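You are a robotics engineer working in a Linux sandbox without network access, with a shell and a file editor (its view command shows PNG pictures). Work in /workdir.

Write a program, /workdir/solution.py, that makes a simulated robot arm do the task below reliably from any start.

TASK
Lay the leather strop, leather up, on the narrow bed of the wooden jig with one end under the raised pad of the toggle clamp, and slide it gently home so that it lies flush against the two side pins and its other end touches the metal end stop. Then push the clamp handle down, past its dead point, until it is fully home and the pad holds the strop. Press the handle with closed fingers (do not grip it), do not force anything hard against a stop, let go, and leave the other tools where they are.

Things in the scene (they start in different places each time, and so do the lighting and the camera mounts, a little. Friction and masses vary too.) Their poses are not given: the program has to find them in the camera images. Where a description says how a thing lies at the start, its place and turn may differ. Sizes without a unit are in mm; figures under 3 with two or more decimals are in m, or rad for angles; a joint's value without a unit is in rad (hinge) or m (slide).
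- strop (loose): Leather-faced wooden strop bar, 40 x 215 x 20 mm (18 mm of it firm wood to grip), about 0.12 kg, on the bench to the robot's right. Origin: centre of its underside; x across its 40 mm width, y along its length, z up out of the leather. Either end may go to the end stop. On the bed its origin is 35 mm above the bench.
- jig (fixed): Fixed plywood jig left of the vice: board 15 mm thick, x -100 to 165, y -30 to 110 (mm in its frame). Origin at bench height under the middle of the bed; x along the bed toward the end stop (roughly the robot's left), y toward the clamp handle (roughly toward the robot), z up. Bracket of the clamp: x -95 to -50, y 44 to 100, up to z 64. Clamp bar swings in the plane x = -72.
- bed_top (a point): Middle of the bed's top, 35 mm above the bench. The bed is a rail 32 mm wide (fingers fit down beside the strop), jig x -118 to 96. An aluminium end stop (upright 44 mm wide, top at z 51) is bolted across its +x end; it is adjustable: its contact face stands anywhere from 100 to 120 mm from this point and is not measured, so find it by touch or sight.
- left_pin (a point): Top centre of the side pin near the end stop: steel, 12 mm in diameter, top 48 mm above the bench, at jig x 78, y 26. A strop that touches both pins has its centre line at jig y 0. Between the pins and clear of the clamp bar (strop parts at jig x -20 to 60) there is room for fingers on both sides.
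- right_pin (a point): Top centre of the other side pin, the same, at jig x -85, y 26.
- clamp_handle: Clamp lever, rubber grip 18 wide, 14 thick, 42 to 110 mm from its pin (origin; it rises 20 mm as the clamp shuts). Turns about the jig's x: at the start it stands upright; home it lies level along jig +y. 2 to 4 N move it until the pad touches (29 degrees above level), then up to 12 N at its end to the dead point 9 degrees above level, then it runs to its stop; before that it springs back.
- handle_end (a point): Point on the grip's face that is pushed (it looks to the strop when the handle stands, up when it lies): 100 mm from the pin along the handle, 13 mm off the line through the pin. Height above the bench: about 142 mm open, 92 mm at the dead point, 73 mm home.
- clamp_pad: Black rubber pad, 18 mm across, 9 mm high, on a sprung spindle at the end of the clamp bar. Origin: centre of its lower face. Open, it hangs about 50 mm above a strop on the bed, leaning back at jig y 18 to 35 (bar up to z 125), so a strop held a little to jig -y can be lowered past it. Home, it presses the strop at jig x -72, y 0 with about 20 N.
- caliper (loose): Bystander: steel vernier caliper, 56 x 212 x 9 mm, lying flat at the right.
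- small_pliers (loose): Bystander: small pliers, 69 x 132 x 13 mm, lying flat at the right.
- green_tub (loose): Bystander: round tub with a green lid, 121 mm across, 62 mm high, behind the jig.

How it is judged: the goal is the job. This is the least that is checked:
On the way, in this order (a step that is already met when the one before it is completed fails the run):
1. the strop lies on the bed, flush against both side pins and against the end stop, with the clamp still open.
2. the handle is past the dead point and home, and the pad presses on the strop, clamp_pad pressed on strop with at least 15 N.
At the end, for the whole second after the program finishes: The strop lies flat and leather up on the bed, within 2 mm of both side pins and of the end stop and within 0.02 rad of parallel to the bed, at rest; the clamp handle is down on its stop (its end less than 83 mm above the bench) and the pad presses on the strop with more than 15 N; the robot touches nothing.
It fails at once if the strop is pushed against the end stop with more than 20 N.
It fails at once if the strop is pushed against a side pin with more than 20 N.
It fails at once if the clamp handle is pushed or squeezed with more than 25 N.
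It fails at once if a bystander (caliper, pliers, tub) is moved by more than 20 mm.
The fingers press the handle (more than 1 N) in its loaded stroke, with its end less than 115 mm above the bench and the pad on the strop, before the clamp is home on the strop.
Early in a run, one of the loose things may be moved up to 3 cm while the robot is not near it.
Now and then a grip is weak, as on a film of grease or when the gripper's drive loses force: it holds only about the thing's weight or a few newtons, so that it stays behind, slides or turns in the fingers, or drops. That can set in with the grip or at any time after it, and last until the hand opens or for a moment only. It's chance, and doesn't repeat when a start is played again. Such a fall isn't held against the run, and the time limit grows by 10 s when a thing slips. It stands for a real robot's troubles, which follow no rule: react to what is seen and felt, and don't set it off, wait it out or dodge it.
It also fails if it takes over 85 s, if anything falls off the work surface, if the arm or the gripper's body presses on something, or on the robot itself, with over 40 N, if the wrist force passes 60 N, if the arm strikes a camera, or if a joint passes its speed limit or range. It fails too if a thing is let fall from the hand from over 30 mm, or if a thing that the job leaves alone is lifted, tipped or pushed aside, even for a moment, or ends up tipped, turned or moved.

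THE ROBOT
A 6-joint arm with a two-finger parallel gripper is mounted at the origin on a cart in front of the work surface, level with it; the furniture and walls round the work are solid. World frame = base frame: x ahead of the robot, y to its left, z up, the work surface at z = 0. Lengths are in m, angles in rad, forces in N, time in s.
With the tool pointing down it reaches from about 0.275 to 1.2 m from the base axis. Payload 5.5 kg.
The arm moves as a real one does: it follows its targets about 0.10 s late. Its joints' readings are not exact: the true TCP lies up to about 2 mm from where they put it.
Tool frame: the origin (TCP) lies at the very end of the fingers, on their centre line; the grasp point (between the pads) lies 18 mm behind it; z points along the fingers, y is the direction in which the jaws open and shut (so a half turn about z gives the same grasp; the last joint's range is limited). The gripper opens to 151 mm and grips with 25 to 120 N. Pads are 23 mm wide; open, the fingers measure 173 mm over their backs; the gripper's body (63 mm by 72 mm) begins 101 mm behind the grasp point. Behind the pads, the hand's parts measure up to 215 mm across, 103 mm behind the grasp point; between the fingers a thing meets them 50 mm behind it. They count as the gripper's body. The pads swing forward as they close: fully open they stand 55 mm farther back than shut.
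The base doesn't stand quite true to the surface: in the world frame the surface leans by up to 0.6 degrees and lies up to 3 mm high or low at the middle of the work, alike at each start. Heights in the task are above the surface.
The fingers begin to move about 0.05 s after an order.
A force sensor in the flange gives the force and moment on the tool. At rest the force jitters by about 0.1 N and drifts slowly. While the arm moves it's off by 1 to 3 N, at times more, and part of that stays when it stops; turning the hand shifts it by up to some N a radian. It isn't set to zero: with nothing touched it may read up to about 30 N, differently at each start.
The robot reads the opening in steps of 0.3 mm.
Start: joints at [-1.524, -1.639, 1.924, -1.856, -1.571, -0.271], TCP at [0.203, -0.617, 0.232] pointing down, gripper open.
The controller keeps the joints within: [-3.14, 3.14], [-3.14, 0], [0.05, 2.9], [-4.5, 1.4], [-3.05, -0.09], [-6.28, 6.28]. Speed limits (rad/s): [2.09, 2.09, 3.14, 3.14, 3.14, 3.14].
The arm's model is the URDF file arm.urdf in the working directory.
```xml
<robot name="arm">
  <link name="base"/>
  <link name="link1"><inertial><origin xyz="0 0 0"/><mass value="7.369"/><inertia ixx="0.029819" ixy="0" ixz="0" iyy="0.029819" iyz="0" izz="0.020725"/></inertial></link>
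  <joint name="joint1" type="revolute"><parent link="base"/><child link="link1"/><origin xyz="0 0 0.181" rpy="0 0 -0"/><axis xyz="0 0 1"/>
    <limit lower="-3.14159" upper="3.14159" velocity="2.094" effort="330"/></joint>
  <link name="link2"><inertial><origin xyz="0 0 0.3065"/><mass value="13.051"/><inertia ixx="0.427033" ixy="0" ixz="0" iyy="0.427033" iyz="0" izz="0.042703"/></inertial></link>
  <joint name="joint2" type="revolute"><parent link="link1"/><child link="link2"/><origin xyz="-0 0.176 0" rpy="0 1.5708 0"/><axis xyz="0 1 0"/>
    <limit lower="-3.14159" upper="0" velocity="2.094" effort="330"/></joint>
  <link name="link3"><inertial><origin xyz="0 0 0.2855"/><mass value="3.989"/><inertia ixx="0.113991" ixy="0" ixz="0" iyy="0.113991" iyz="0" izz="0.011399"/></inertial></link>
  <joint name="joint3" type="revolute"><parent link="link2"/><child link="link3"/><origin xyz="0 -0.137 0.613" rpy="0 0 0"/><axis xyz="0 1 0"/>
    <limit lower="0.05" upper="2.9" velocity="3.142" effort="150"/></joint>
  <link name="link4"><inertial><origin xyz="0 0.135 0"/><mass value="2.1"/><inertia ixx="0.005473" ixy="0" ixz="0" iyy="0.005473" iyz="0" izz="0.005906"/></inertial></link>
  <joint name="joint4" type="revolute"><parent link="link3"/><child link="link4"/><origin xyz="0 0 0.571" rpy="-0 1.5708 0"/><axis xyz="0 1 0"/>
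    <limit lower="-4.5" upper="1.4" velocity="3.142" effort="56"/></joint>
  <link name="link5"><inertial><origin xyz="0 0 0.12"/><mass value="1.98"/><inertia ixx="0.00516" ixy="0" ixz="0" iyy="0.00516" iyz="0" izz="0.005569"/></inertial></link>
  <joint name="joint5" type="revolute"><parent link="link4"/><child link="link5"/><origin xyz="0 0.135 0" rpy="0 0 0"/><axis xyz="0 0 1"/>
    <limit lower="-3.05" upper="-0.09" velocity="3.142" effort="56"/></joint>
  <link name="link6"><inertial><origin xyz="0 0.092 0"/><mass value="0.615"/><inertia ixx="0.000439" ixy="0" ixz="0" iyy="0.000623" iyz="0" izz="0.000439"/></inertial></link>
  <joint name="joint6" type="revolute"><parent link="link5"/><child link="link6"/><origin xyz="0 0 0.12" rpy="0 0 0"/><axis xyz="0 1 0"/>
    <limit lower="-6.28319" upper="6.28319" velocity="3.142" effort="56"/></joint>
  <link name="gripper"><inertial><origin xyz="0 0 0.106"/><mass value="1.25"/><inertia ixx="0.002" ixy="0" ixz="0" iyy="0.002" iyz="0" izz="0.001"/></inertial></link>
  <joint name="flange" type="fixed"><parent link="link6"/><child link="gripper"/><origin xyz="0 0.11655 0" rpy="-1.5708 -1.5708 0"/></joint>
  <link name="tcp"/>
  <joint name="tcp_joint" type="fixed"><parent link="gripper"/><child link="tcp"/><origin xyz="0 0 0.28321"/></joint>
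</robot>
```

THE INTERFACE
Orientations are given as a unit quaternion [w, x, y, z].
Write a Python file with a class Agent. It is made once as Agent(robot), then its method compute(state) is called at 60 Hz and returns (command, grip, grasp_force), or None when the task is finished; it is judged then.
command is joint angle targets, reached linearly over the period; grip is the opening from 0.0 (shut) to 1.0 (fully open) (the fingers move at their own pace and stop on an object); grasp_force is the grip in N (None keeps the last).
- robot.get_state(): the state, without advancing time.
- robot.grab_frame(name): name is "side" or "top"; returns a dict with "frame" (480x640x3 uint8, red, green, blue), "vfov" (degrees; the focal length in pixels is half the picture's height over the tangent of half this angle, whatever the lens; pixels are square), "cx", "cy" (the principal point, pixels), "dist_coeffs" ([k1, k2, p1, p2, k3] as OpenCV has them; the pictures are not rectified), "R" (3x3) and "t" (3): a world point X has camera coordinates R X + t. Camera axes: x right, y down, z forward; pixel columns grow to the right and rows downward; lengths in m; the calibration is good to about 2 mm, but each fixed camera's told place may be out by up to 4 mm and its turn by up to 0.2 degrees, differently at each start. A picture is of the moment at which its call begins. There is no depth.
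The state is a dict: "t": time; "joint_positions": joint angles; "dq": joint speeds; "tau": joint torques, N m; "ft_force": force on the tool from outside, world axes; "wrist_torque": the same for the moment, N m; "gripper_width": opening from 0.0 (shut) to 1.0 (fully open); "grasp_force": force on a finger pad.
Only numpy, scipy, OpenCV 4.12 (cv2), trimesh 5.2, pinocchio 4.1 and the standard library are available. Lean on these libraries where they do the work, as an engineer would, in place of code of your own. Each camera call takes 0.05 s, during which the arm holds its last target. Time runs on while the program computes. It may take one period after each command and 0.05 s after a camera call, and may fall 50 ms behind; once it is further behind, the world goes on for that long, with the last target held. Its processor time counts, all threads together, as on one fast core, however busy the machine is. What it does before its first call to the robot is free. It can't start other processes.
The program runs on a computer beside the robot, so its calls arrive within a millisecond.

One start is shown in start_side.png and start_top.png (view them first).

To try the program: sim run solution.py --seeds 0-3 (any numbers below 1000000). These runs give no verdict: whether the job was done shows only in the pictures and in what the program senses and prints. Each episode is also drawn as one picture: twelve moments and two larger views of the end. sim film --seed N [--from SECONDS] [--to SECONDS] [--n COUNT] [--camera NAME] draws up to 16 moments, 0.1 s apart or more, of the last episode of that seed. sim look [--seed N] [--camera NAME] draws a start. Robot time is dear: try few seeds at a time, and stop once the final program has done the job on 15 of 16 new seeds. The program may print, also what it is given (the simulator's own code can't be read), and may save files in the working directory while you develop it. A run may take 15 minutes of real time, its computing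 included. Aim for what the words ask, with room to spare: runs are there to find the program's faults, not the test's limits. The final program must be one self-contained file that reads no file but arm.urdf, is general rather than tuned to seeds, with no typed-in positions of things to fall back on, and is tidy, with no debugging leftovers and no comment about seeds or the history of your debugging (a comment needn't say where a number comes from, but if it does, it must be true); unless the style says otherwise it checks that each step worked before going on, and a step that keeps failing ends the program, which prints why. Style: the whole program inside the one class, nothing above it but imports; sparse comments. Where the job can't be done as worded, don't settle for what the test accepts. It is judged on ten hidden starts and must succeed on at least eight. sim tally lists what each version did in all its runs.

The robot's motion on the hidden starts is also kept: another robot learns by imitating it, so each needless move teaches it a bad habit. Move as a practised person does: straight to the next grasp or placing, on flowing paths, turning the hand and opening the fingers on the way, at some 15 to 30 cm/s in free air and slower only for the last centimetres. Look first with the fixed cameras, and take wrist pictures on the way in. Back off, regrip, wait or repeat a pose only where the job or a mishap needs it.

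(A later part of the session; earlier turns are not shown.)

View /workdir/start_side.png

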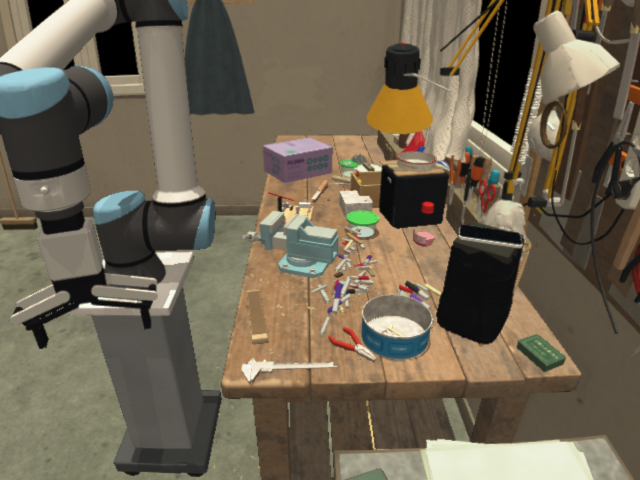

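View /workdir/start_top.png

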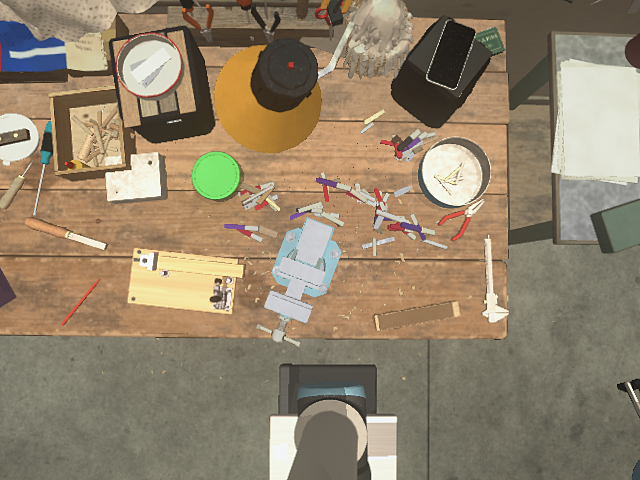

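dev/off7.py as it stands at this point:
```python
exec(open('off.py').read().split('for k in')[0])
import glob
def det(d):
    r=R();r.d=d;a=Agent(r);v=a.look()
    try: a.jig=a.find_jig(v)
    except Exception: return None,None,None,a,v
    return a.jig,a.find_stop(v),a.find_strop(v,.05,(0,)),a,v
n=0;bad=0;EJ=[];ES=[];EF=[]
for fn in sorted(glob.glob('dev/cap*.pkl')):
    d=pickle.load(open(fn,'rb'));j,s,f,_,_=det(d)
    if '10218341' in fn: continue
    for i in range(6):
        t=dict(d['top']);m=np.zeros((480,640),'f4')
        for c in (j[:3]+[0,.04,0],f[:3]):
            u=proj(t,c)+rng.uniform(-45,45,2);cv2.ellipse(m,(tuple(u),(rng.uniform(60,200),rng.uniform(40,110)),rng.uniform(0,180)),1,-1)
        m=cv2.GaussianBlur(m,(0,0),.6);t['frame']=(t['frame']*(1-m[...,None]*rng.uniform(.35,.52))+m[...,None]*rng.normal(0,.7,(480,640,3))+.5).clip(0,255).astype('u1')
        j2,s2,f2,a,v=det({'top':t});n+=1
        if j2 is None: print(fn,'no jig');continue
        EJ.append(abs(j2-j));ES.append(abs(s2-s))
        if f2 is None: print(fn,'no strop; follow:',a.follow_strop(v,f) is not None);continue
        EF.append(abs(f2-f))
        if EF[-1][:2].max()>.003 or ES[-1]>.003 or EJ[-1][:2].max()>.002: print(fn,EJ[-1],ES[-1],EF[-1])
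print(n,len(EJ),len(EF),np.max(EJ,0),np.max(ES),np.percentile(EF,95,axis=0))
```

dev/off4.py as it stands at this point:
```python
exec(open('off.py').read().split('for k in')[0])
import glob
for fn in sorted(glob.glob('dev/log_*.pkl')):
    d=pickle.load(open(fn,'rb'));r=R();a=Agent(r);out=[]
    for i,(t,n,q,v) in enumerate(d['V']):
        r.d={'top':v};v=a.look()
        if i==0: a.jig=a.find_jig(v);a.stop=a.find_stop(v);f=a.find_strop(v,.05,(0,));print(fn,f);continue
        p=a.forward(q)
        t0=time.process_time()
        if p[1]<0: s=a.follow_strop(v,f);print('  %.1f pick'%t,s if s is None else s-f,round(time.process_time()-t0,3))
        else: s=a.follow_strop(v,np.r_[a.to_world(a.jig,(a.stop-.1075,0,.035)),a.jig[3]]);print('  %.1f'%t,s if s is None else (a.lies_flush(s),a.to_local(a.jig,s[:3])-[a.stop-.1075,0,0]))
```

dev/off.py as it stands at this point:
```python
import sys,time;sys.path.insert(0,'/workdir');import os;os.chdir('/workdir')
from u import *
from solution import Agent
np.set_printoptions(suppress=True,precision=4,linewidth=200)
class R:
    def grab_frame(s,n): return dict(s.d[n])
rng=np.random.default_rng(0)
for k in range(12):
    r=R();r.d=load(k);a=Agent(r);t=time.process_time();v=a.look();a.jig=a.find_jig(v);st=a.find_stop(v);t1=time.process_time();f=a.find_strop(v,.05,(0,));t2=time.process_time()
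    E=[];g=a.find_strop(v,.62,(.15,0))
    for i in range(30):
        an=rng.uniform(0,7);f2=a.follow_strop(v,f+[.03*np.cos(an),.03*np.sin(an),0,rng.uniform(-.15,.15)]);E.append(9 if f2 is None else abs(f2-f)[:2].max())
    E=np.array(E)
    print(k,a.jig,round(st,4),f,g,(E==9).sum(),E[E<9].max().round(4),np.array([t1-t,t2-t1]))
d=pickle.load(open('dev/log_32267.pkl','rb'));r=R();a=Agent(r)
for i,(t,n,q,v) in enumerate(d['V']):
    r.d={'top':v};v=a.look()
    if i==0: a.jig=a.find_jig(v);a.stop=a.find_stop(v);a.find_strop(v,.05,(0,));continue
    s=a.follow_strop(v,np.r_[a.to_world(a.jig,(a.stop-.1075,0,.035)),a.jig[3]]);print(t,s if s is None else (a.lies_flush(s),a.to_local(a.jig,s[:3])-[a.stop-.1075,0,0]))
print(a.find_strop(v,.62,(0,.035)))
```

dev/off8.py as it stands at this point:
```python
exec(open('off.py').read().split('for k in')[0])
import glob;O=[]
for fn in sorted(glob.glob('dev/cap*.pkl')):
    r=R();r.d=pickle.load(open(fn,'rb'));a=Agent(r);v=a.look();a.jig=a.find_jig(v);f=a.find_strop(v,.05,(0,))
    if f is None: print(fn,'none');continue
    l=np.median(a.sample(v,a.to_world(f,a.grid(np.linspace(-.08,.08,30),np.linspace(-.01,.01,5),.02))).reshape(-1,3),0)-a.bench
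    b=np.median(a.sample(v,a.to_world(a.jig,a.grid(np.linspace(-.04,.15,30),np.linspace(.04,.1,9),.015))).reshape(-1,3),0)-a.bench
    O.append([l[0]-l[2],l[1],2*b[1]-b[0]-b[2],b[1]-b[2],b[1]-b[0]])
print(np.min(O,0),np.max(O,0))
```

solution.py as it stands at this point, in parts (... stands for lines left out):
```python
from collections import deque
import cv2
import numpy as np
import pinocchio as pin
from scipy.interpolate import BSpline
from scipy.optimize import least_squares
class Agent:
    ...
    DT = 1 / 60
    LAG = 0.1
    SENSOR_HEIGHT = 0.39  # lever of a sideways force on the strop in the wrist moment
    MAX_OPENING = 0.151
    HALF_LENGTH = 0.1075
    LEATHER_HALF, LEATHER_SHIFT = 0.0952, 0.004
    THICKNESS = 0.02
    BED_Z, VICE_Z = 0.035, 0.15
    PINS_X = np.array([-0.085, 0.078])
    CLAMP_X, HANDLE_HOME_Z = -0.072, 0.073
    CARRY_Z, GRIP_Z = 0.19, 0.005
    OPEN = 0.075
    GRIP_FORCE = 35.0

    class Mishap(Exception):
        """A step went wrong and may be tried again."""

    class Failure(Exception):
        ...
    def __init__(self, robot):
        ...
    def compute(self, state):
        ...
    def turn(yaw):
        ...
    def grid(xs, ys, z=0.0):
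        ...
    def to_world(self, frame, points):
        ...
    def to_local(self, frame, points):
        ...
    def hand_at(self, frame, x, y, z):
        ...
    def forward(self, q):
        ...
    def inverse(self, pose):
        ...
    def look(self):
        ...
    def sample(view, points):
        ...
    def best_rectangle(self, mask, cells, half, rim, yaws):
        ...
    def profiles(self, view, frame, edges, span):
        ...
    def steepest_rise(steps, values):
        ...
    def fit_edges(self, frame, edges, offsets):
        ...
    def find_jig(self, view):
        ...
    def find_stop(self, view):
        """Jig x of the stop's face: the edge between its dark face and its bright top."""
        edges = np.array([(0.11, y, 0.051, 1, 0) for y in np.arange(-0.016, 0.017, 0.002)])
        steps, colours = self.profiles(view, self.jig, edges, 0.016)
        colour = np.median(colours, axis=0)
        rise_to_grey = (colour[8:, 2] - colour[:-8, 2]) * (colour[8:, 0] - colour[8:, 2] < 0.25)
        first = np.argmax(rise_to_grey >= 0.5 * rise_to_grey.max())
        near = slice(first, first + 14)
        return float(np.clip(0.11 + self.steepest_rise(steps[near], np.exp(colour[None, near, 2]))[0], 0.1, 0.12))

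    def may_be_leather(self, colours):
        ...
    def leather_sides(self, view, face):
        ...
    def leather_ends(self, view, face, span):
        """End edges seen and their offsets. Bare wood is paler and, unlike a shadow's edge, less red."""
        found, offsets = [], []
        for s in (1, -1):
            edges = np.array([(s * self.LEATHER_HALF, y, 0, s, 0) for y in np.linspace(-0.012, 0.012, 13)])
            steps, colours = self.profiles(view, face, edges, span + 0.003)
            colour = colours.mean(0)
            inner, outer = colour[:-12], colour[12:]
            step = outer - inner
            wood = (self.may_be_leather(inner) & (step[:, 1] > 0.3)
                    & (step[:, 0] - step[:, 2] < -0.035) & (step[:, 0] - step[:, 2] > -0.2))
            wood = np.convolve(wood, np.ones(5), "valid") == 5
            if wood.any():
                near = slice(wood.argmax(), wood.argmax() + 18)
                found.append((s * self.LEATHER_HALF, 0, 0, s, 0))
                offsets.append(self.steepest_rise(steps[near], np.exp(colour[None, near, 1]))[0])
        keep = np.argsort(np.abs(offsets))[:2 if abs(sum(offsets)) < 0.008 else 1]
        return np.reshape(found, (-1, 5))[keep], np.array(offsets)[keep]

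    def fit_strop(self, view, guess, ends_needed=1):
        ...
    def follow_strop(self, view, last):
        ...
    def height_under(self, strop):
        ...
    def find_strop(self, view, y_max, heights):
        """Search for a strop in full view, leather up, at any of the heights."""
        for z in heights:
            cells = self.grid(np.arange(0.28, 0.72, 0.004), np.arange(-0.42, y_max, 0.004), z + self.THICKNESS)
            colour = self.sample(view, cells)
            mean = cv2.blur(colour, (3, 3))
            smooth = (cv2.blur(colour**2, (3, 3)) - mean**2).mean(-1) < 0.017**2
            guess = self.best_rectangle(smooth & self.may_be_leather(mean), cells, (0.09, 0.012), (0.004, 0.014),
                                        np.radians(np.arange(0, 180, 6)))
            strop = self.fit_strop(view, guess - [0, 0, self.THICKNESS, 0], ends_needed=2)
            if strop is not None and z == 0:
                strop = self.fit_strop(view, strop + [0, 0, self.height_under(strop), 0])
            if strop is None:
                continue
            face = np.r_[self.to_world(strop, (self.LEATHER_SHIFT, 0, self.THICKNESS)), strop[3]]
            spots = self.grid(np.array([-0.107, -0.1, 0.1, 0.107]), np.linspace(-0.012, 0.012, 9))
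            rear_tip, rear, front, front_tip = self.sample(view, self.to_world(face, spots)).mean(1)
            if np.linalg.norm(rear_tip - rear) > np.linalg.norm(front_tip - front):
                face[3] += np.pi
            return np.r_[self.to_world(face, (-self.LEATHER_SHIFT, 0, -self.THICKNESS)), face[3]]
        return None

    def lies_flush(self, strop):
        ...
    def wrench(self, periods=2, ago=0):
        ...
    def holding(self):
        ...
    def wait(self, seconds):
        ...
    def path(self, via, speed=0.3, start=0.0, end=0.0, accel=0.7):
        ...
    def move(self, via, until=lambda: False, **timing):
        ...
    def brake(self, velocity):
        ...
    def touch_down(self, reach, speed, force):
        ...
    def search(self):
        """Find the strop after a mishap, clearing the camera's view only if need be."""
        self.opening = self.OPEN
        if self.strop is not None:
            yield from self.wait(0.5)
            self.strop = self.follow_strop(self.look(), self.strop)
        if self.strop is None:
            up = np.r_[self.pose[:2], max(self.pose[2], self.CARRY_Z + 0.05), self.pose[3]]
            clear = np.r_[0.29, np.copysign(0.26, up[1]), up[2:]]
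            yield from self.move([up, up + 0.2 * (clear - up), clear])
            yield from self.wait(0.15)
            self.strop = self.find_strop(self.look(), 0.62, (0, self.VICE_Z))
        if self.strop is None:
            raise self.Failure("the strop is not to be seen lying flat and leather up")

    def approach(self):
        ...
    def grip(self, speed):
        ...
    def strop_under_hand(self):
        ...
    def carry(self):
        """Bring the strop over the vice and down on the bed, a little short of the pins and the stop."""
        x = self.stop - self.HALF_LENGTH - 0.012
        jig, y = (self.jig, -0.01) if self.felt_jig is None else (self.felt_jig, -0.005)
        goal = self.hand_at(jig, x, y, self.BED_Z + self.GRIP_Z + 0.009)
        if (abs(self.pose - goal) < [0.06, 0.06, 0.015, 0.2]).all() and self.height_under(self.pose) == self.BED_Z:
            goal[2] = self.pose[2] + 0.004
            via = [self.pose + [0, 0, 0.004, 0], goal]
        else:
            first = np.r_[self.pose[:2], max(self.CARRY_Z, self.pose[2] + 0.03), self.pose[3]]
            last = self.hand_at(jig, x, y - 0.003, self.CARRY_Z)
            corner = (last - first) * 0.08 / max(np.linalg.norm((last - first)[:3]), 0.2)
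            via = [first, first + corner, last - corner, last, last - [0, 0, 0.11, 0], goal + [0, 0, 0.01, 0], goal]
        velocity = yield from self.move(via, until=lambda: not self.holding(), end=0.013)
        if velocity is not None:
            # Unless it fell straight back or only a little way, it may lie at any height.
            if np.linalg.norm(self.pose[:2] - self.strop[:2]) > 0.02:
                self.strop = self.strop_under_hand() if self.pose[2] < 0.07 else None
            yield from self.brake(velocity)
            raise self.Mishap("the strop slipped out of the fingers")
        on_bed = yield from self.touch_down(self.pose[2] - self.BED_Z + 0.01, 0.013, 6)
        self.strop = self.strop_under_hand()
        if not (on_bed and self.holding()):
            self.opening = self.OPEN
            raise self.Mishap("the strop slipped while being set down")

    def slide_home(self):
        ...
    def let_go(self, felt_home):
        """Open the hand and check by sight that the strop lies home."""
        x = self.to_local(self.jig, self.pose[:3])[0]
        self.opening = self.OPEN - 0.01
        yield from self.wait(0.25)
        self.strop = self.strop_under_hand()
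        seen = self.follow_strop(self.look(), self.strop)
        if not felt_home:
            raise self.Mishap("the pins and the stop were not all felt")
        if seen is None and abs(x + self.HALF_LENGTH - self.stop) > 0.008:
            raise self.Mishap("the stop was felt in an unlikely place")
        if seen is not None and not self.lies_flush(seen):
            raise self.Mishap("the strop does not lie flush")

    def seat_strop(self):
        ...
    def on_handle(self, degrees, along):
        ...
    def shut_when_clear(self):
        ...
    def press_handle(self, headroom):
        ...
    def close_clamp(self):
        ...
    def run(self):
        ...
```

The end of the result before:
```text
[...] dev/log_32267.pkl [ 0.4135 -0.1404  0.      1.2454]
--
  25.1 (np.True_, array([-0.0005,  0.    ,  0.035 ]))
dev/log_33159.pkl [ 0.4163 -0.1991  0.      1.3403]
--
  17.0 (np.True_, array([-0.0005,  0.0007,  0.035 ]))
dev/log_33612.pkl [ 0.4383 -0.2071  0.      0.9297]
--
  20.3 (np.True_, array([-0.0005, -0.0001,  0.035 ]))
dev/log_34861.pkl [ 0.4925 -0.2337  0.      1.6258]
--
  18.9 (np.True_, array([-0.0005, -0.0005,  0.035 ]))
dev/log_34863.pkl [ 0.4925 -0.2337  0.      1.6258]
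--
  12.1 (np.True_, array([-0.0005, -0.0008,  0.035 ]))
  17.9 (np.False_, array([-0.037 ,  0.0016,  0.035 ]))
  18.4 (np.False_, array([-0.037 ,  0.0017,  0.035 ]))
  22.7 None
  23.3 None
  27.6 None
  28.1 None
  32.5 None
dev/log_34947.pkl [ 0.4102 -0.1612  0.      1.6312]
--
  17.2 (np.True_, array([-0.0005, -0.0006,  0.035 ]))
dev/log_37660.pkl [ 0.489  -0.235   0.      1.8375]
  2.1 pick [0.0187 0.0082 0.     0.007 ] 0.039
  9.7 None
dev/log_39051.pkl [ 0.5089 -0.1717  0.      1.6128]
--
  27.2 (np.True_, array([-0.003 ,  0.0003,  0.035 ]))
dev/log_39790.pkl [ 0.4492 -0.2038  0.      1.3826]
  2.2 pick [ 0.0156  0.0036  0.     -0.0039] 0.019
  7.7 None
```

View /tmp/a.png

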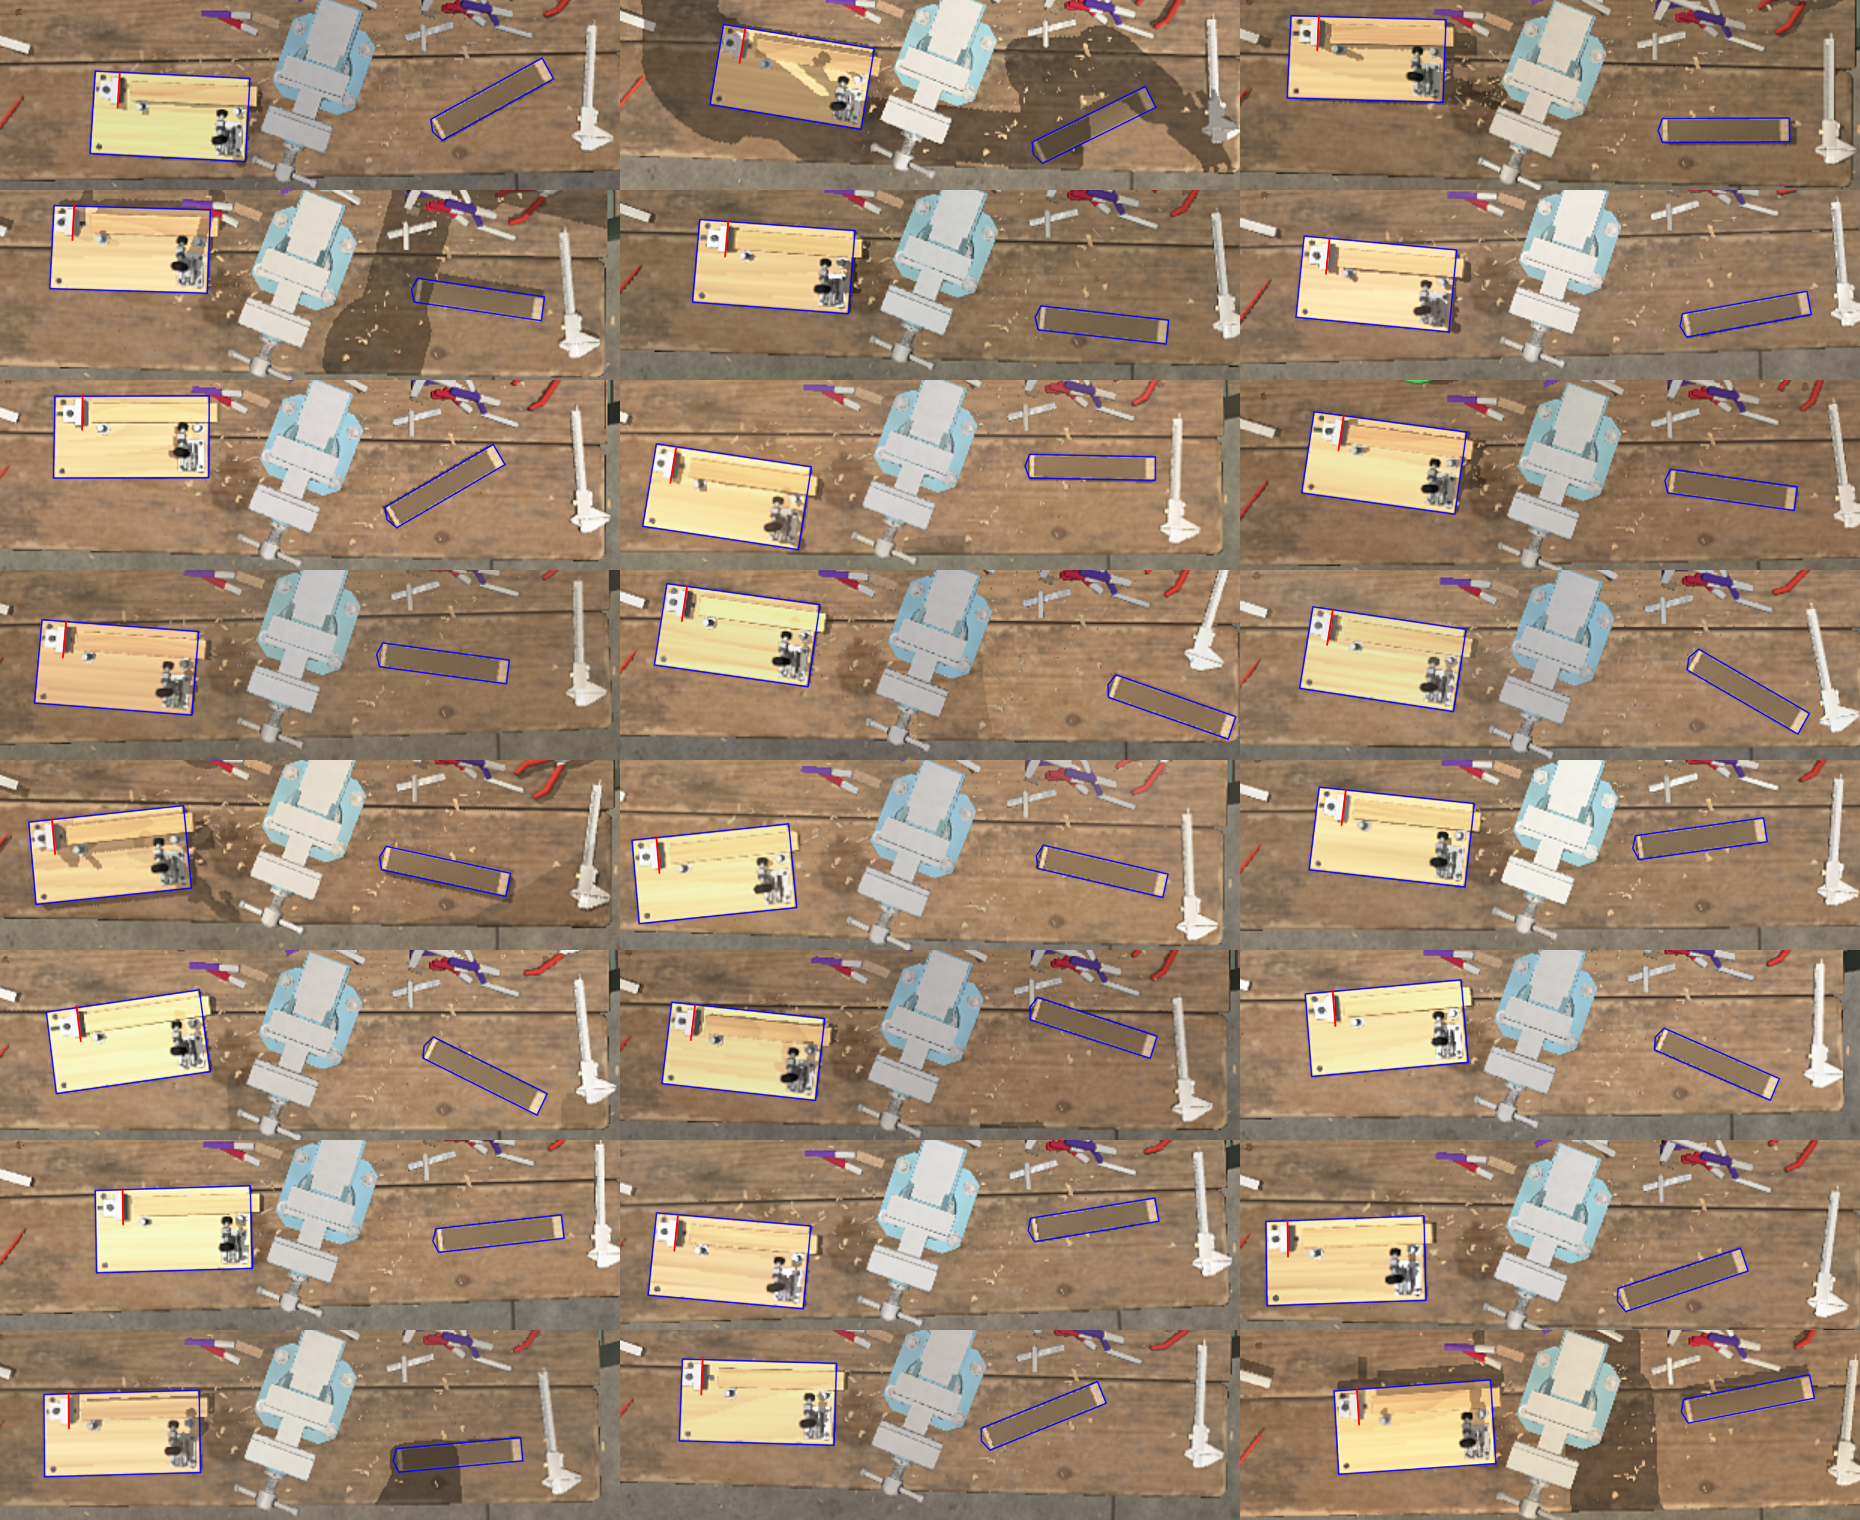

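```bash
cd /workdir; python3 - <<'E'
s=open('solution.py').read()
def rep(a,b):
    global s
    assert s.count(a)==1,a
    s=s.replace(a,b)
rep("step[:, 2] < -0.035)","step[:, 2] < -0.025)")
rep("np.arange(-0.42, y_max","np.arange(-0.48, y_max")
rep("ends_needed=2)","ends_needed=2 if len(heights) > 1 else 1)")
rep("OPEN = 0.075","OPEN = 0.07")
rep("self.opening = self.OPEN - 0.01","self.opening = self.OPEN")
rep('"""Search for a strop in full view, leather up, at any of the heights."""','"""Search for the strop, leather up. Its apparent length tells the heights apart."""')
open('solution.py','w').write(s)
E
cd dev; cat > off8.py <<'E'
exec(open('off.py').read().split('for k in')[0])
import glob
np.set_printoptions(precision=2)
for fn in sorted(glob.glob('dev/cap*.pkl')):
    r=R();r.d=pickle.load(open(fn,'rb'));a=Agent(r);v=a.look();a.jig=a.find_jig(v)
    e=np.array([(0.11,y,.051,1,0) for y in np.arange(-.016,.017,.002)]);st,c=a.profiles(v,a.jig,e,.016)
    old=np.clip(.11+np.median(a.steepest_rise(st,np.exp(c[...,2]))),.1,.12);new=a.find_stop(v)
    if abs(old-new)>.0006: m=np.median(c,0);print(fn,old,new,'\n',m[::2,2],'\n',m[::2,0]-m[::2,2])
d=pickle.load(open('dev/log_39051.pkl','rb'));r=R();a=Agent(r)
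r.d={'top':d['V'][0][3]};v=a.look();a.jig=a.find_jig(v);a.stop=a.find_stop(v);print(a.stop,a.jig-d['jig'])
r.d={'top':d['V'][3][3]};v=a.look();face=np.r_[a.to_world(a.jig,(a.stop-.1035,0,.055)),a.jig[3]]
for sp in(.036,.005): print(a.leather_ends(v,face,sp)[0][:,3],a.leather_ends(v,face,sp)[1]*1e3)
E
python3 off8.py; python3 off7.py; python3 off4.py | grep -E "True|pick" | cut -c1-70
```

```text
dev/cap01.pkl 0.10250000000000001 0.10450000000000001 
 [4.23 4.24 4.26 4.24 4.17 4.13 4.27 4.54 4.92 5.19 5.39 5.53 5.54 5.54 5.54 5.53 5.53 5.54 5.54 5.54 5.54 5.53 5.44 5.37 5.36 5.37 5.35 5.28 5.28 5.32 5.32 5.32 5.33] 
 [-0.04  0.01  0.02  0.05  0.07  0.06  0.08  0.08  0.08  0.05  0.04  0.01  0.    0.01  0.01  0.01  0.01  0.01  0.    0.    0.    0.    0.08  0.13  0.17  0.13  0.14  0.19  0.18  0.14  0.14  0.14  0.15]
dev/cap11.pkl 0.11800000000000002 0.11950000000000002 
 [5.21 5.21 5.21 5.21 5.18 5.18 5.19 5.19 5.2  5.1  5.12 4.87 4.5  4.27 4.22 4.25 4.25 4.26 4.25 4.22 4.18 4.3  4.6  4.9  5.16 5.41 5.54 5.53 5.52 5.51 5.5  5.5  5.5 ] 
 [0.3  0.3  0.31 0.31 0.33 0.33 0.33 0.33 0.33 0.38 0.32 0.3  0.27 0.22 0.16 0.08 0.06 0.07 0.09 0.12 0.14 0.13 0.1  0.07 0.04 0.02 0.   0.   0.01 0.01 0.01 0.01 0.01]
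dev/cap4048422.pkl 0.11250000000000002 0.11350000000000002 
 [5.07 5.07 4.92 4.73 4.57 4.56 4.53 4.46 4.39 4.32 4.31 4.29 4.28 4.25 4.23 4.29 4.39 4.64 4.96 5.22 5.44 5.5  5.48 5.45 5.44 5.44 5.43 5.44 5.44 5.43 5.42 5.38 5.33] 
 [ 0.4   0.39  0.44  0.49  0.54  0.53  0.49  0.37  0.21  0.06 -0.    0.    0.01  0.04  0.05  0.05  0.05  0.05  0.05  0.03  0.03  0.02  0.02  0.02  0.03  0.03  0.03  0.03  0.02  0.02  0.03  0.03  0.09]
0.10450000000000001 [-0. -0.  0. -0.]
[ 1. -1.] [-2.5  4. ]
[ 1. -1.] [-2.5  4. ]
dev/cap04.pkl [0.     0.     0.     0.0001] 0.0 [0.0025 0.0076 0.     3.1427]
dev/cap06.pkl no strop; follow: False
dev/cap4048422.pkl [0.     0.     0.     0.0001] 0.0005000000000000004 [0.0047 0.0015 0.     0.065 ]
dev/cap8995981.pkl [0.     0.     0.     0.0004] 0.010000000000000009 [0.0001 0.     0.     0.0033]
dev/cap8995981.pkl no strop; follow: True
210 210 208 [0.0001 0.0002 0.     0.0015] 0.010000000000000009 [0.0005 0.0005 0.     0.0062]
  2.2 pick [0.001  0.0001 0.     0.0147] 0.03
  11.5 (np.True_, array([ 0.0005, -0.0006,  0.035 ]))
  17.3 (np.True_, array([0.0005, 0.0003, 0.035 ]))
  2.0 pick [ 0.      0.      0.     -0.0026] 0.015
  4.3 pick [-0.0053 -0.0017  0.     -0.0118] 0.015
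  13.5 (np.True_, array([ 0.    , -0.0006,  0.035 ]))
  14.1 (np.True_, array([-0.    , -0.0005,  0.035 ]))
  18.2 (np.True_, array([ 0.    , -0.0006,  0.035 ]))
  23.9 (np.True_, array([-0.0005,  0.0002,  0.035 ]))
  15.6 (np.True_, array([ 0.0005, -0.0004,  0.035 ]))
  17.1 (np.True_, array([0.0005, 0.0002, 0.035 ]))
  25.1 (np.True_, array([-0.0005,  0.    ,  0.035 ]))
  2.2 pick [-0.0002  0.0001  0.     -0.0053] 0.017
  11.2 (np.True_, array([-0.001 ,  0.0004,  0.035 ]))
  17.0 (np.True_, array([-0.0005,  0.0007,  0.035 ]))
  2.2 pick [ 0.0001  0.0005  0.     -0.0032] 0.021
  5.0 pick [-0.0145  0.0319  0.      0.0703] 0.028
  14.5 (np.True_, array([-0.0005,  0.0007,  0.035 ]))
  20.3 (np.True_, array([-0.0005, -0.0001,  0.035 ]))
  2.2 pick [ 0.0209 -0.0079  0.      0.0002] 0.024
  4.5 pick [ 0.02   -0.0079  0.      0.0018] 0.023
  13.1 (np.True_, array([-0.0005, -0.0008,  0.035 ]))
  18.9 (np.True_, array([-0.0005, -0.0005,  0.035 ]))
  2.2 pick [ 0.0209 -0.0084  0.     -0.0005] 0.04
  11.6 (np.True_, array([-0.0005, -0.0008,  0.035 ]))
  12.1 (np.True_, array([-0.0005, -0.0008,  0.035 ]))
  2.2 pick [-0.0002 -0.      0.     -0.001 ] 0.018
  11.4 (np.True_, array([-0.    , -0.0006,  0.035 ]))
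  17.2 (np.True_, array([-0.0005, -0.0006,  0.035 ]))
  2.1 pick [0.0187 0.0082 0.     0.007 ] 0.028
  2.5 pick [ 0.0145  0.0111  0.     -0.0036] 0.019
  11.7 (np.True_, array([-0.0025,  0.0001,  0.035 ]))
  27.2 (np.True_, array([-0.003 ,  0.0002,  0.035 ]))
  2.2 pick [ 0.0156  0.0036  0.     -0.0039] 0.034
  16.2 (np.True_, array([0.0005, 0.0003, 0.035 ]))
  22.1 (np.True_, array([-0.0002,  0.0002,  0.035 ]))
```

```bash
cd /workdir; sed -i 's/slice(first, first + 14)/slice(first, first + 22)/; s/wood.argmax() + 18)/wood.argmax() + 22)/' solution.py; cd dev; python3 off8.py; python3 off.py | cut -c1-125 | tail -8; python3 off4.py | grep True | awk '{print $4,$5,$6}' | tr '\n' ' '; cd ..; echo; sim run solution.py --seeds 200-203
```

```text
0.10250000000000001 [-0. -0.  0. -0.]
[ 1. -1.] [-0.5  0.5]
[ 1. -1.] [-0.5  0.5]
8 [0.5493 0.3979 0.     1.6539] 0.1185 [ 0.4492 -0.2038  0.      1.3826] [ 0.4492 -0.2038  0.      1.3826] 0 0.0002 [0.1305 0
9 [0.509  0.3153 0.     1.6606] 0.118 [ 0.4237 -0.239   0.      1.3809] [ 0.4237 -0.239   0.      1.3809] 0 0.0003 [0.1409 0.
10 [0.4942 0.3476 0.     1.4264] 0.1045 [ 0.4449 -0.2186  0.      1.0425] [ 0.4449 -0.2186  0.      1.0425] 0 0.0004 [0.1373 
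11 [0.5283 0.3766 0.     1.6208] 0.118 [ 0.489  -0.235   0.      1.8375] [ 0.489  -0.235   0.      1.8375] 0 0.0002 [0.1531 0
15.6333 (np.True_, array([ 0.0005, -0.0004,  0.035 ]))
17.1 (np.True_, array([0.0005, 0.0002, 0.035 ]))
25.0833 (np.True_, array([-0.0005,  0.    ,  0.035 ]))
[0.4962 0.3288 0.035  1.6161]
0.0005, -0.0006, 0.035 0.0003, 0.035 ])) 0. , -0.0006, , -0.0005, 0.035 0. , -0.0006, 0.0002, 0.035 ])) 0.0005, -0.0004, 0.035 0.0002, 0.035 ])) 0. , 0.035 , 0.0004, 0.035 0.0007, 0.035 ])) 0.0007, 0.035 ])) -0.0001, 0.035 ])) -0.0008, 0.035 ])) -0.0005, 0.035 ])) -0.0008, 0.035 ])) -0.0008, 0.035 ])) , -0.0006, 0.035 -0.0006, 0.035 ])) 0.0001, 0.035 ])) 0.0004, 0.035 ])) 0.0003, 0.035 ])) 0.0002, 0.035 ])) 
seed 200: ran (18.49 s, 0.33 s of it while the program computed)
  peaks (forces smoothed over 0.04 s; joint_speed as a share of its limit): {'wrist_N': 11.94, 'joint_speed': 0.3}
  printed:
    The strop is seated and clamped.
seed 201: ran (18.45 s, 0.17 s of it while the program computed)
  peaks (forces smoothed over 0.04 s; joint_speed as a share of its limit): {'wrist_N': 10.19, 'joint_speed': 0.33}
  printed:
    The strop is seated and clamped.
seed 202: ran (18.8 s, 0.47 s of it while the program computed)
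  peaks (forces smoothed over 0.04 s; joint_speed as a share of its limit): {'wrist_N': 10.51, 'joint_speed': 0.31}
  printed:
    The strop is seated and clamped.
seed 203: ran (20.66 s, 0.23 s of it while the program computed)
  peaks (forces smoothed over 0.04 s; joint_speed as a share of its limit): {'wrist_N': 10.57, 'joint_speed': 0.31}
  printed:
    4.2 s: the strop slipped out of the fingers
    The strop is seated and clamped.
seed 200 drawn, picture: /workdir/pics/film_54_200.png
seed 201 drawn, picture: /workdir/pics/film_54_201.png
seed 202 drawn, picture: /workdir/pics/film_54_202.png
seed 203 drawn, picture: /workdir/pics/film_54_203.png
4 run
```

```bash
cd /workdir; sim run solution.py --seeds 204-209 | grep -v drawn; sim run solution.py --seeds 210-215 | grep -v drawn; ls pics | tail -20
```

```text
seed 204: ran (19.23 s, 0.47 s of it while the program computed)
  peaks (forces smoothed over 0.04 s; joint_speed as a share of its limit): {'wrist_N': 11.08, 'joint_speed': 0.29}
  printed:
    The strop is seated and clamped.
seed 205: ran (18.56 s, 0.24 s of it while the program computed)
  peaks (forces smoothed over 0.04 s; joint_speed as a share of its limit): {'wrist_N': 13.36, 'joint_speed': 0.34}
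  printed:
    The strop is seated and clamped.
seed 206: ran (23.19 s, 1.11 s of it while the program computed)
  peaks (forces smoothed over 0.04 s; joint_speed as a share of its limit): {'wrist_N': 11.39, 'joint_speed': 0.37}
  printed:
    3.1 s: the strop is no longer where it was seen
    The strop is seated and clamped.
seed 207: ran (26.45 s, 0.82 s of it while the program computed)
  peaks (forces smoothed over 0.04 s; joint_speed as a share of its limit): {'wrist_N': 11.54, 'joint_speed': 0.33}
  printed:
    10.0 s: the pins and the stop were not all felt
    The strop is seated and clamped.
seed 208: ran (18.44 s, 0.17 s of it while the program computed)
  peaks (forces smoothed over 0.04 s; joint_speed as a share of its limit): {'wrist_N': 11.44, 'joint_speed': 0.32}
  printed:
    The strop is seated and clamped.
seed 209: ran (18.54 s, 0.24 s of it while the program computed)
  peaks (forces smoothed over 0.04 s; joint_speed as a share of its limit): {'wrist_N': 10.38, 'joint_speed': 0.35}
  printed:
    The strop is seated and clamped.
6 run
seed 210: ran (19.02 s, 0.52 s of it while the program computed)
  peaks (forces smoothed over 0.04 s; joint_speed as a share of its limit): {'wrist_N': 9.62, 'joint_speed': 0.3}
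  printed:
    The strop is seated and clamped.
seed 211: ran (19.09 s, 0.33 s of it while the program computed)
  peaks (forces smoothed over 0.04 s; joint_speed as a share of its limit): {'wrist_N': 11.14, 'joint_speed': 0.31}
  printed:
    The strop is seated and clamped.
seed 212: ran (18.82 s, 0.39 s of it while the program computed)
  peaks (forces smoothed over 0.04 s; joint_speed as a share of its limit): {'wrist_N': 14.37, 'joint_speed': 0.32}
  printed:
    The strop is seated and clamped.
seed 213: ran (18.41 s, 0.46 s of it while the program computed)
  peaks (forces smoothed over 0.04 s; joint_speed as a share of its limit): {'wrist_N': 11.45, 'joint_speed': 0.29}
  printed:
    The strop is seated and clamped.
seed 214: ran (21.77 s, 0.37 s of it while the program computed)
  peaks (forces smoothed over 0.04 s; joint_speed as a share of its limit): {'wrist_N': 12.15, 'joint_speed': 0.38}
  printed:
    2.5 s: the strop is no longer where it was seen
    The strop is seated and clamped.
seed 215: ran (18.95 s, 0.2 s of it while the program computed)
  peaks (forces smoothed over 0.04 s; joint_speed as a share of its limit): {'wrist_N': 11.75, 'joint_speed': 0.31}
  printed:
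    The strop is seated and clamped.
6 run
film_25_8.png
film_26_9.png
film_54_200.png
film_54_201.png
film_54_202.png
film_54_203.png
film_60_204.png
film_60_205.png
film_60_206.png
film_60_207.png
film_60_208.png
film_60_209.png
film_66_210.png
film_66_211.png
film_66_212.png
film_66_213.png
film_66_214.png
film_66_215.png
look_2.png
part_0_8.png
```

```bash
cd /workdir; python3 -c "
import cv2,glob,numpy as np
ims=[]
for s in range(200,216):
    a=cv2.imread(glob.glob('pics/film_*_%d.png'%s)[0])[675:,:600][195:335,70:270];a=cv2.resize(a,None,fx=2.2,fy=2.2,interpolation=cv2.INTER_CUBIC);cv2.putText(a,str(s),(5,20),0,.7,(0,255,255),2);ims.append(a)
cv2.imwrite('/tmp/end.png',np.vstack([np.hstack(ims[i:i+4]) for i in range(0,16,4)]))"
sim film --seed 206 --from 0.2 --to 3.2 --n 4 --camera top; sim film --seed 214 --from 0.1 --to 2.5 --n 4 --camera top; sim film --seed 207 --from 7 --to 14 --n 6 --camera top; ls -t pics | head -3
```

View /tmp/end.png

```text
picture: /workdir/pics/part_1_206.png
picture: /workdir/pics/part_2_214.png
picture: /workdir/pics/part_3_207.png
part_3_207.png
part_2_214.png
part_1_206.png
```

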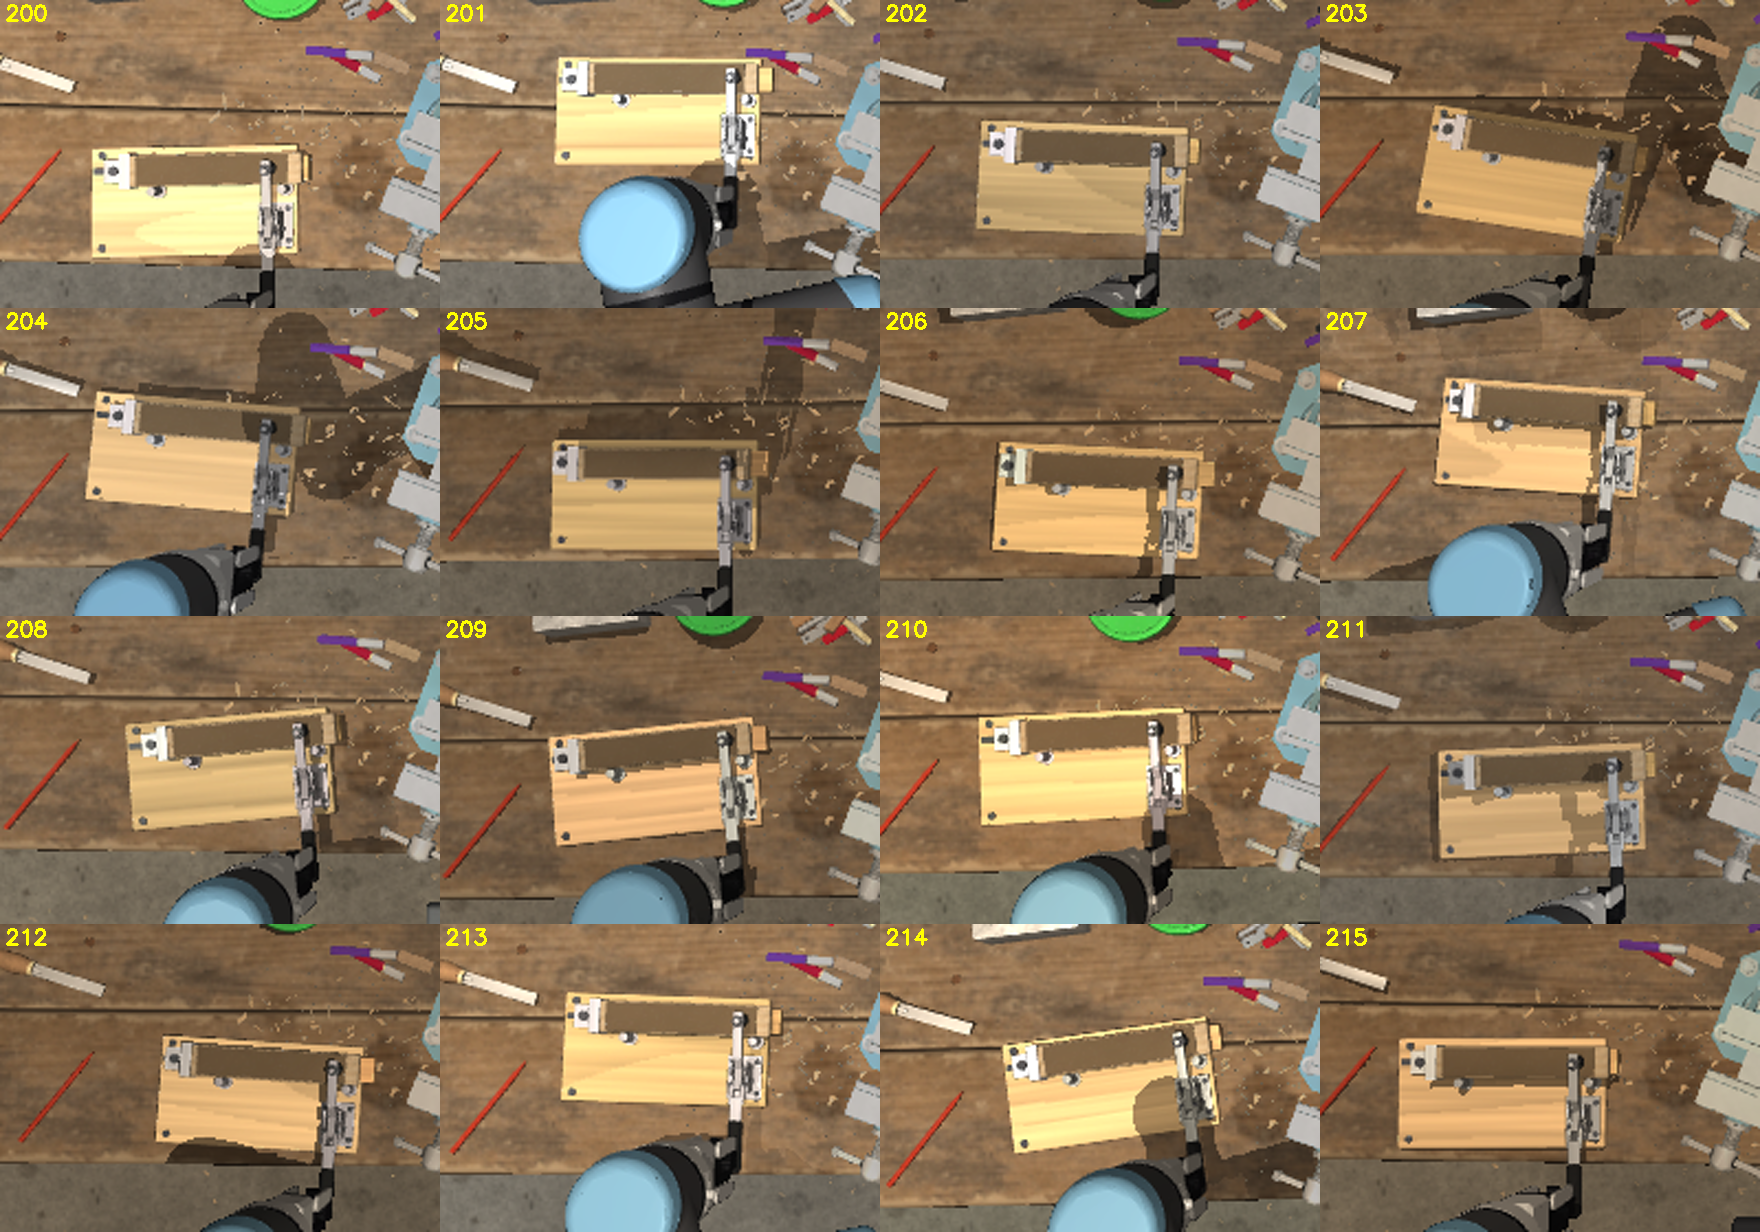

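View /workdir/pics/part_1_206.png

View /workdir/pics/part_2_214.png

View /workdir/pics/part_3_207.png

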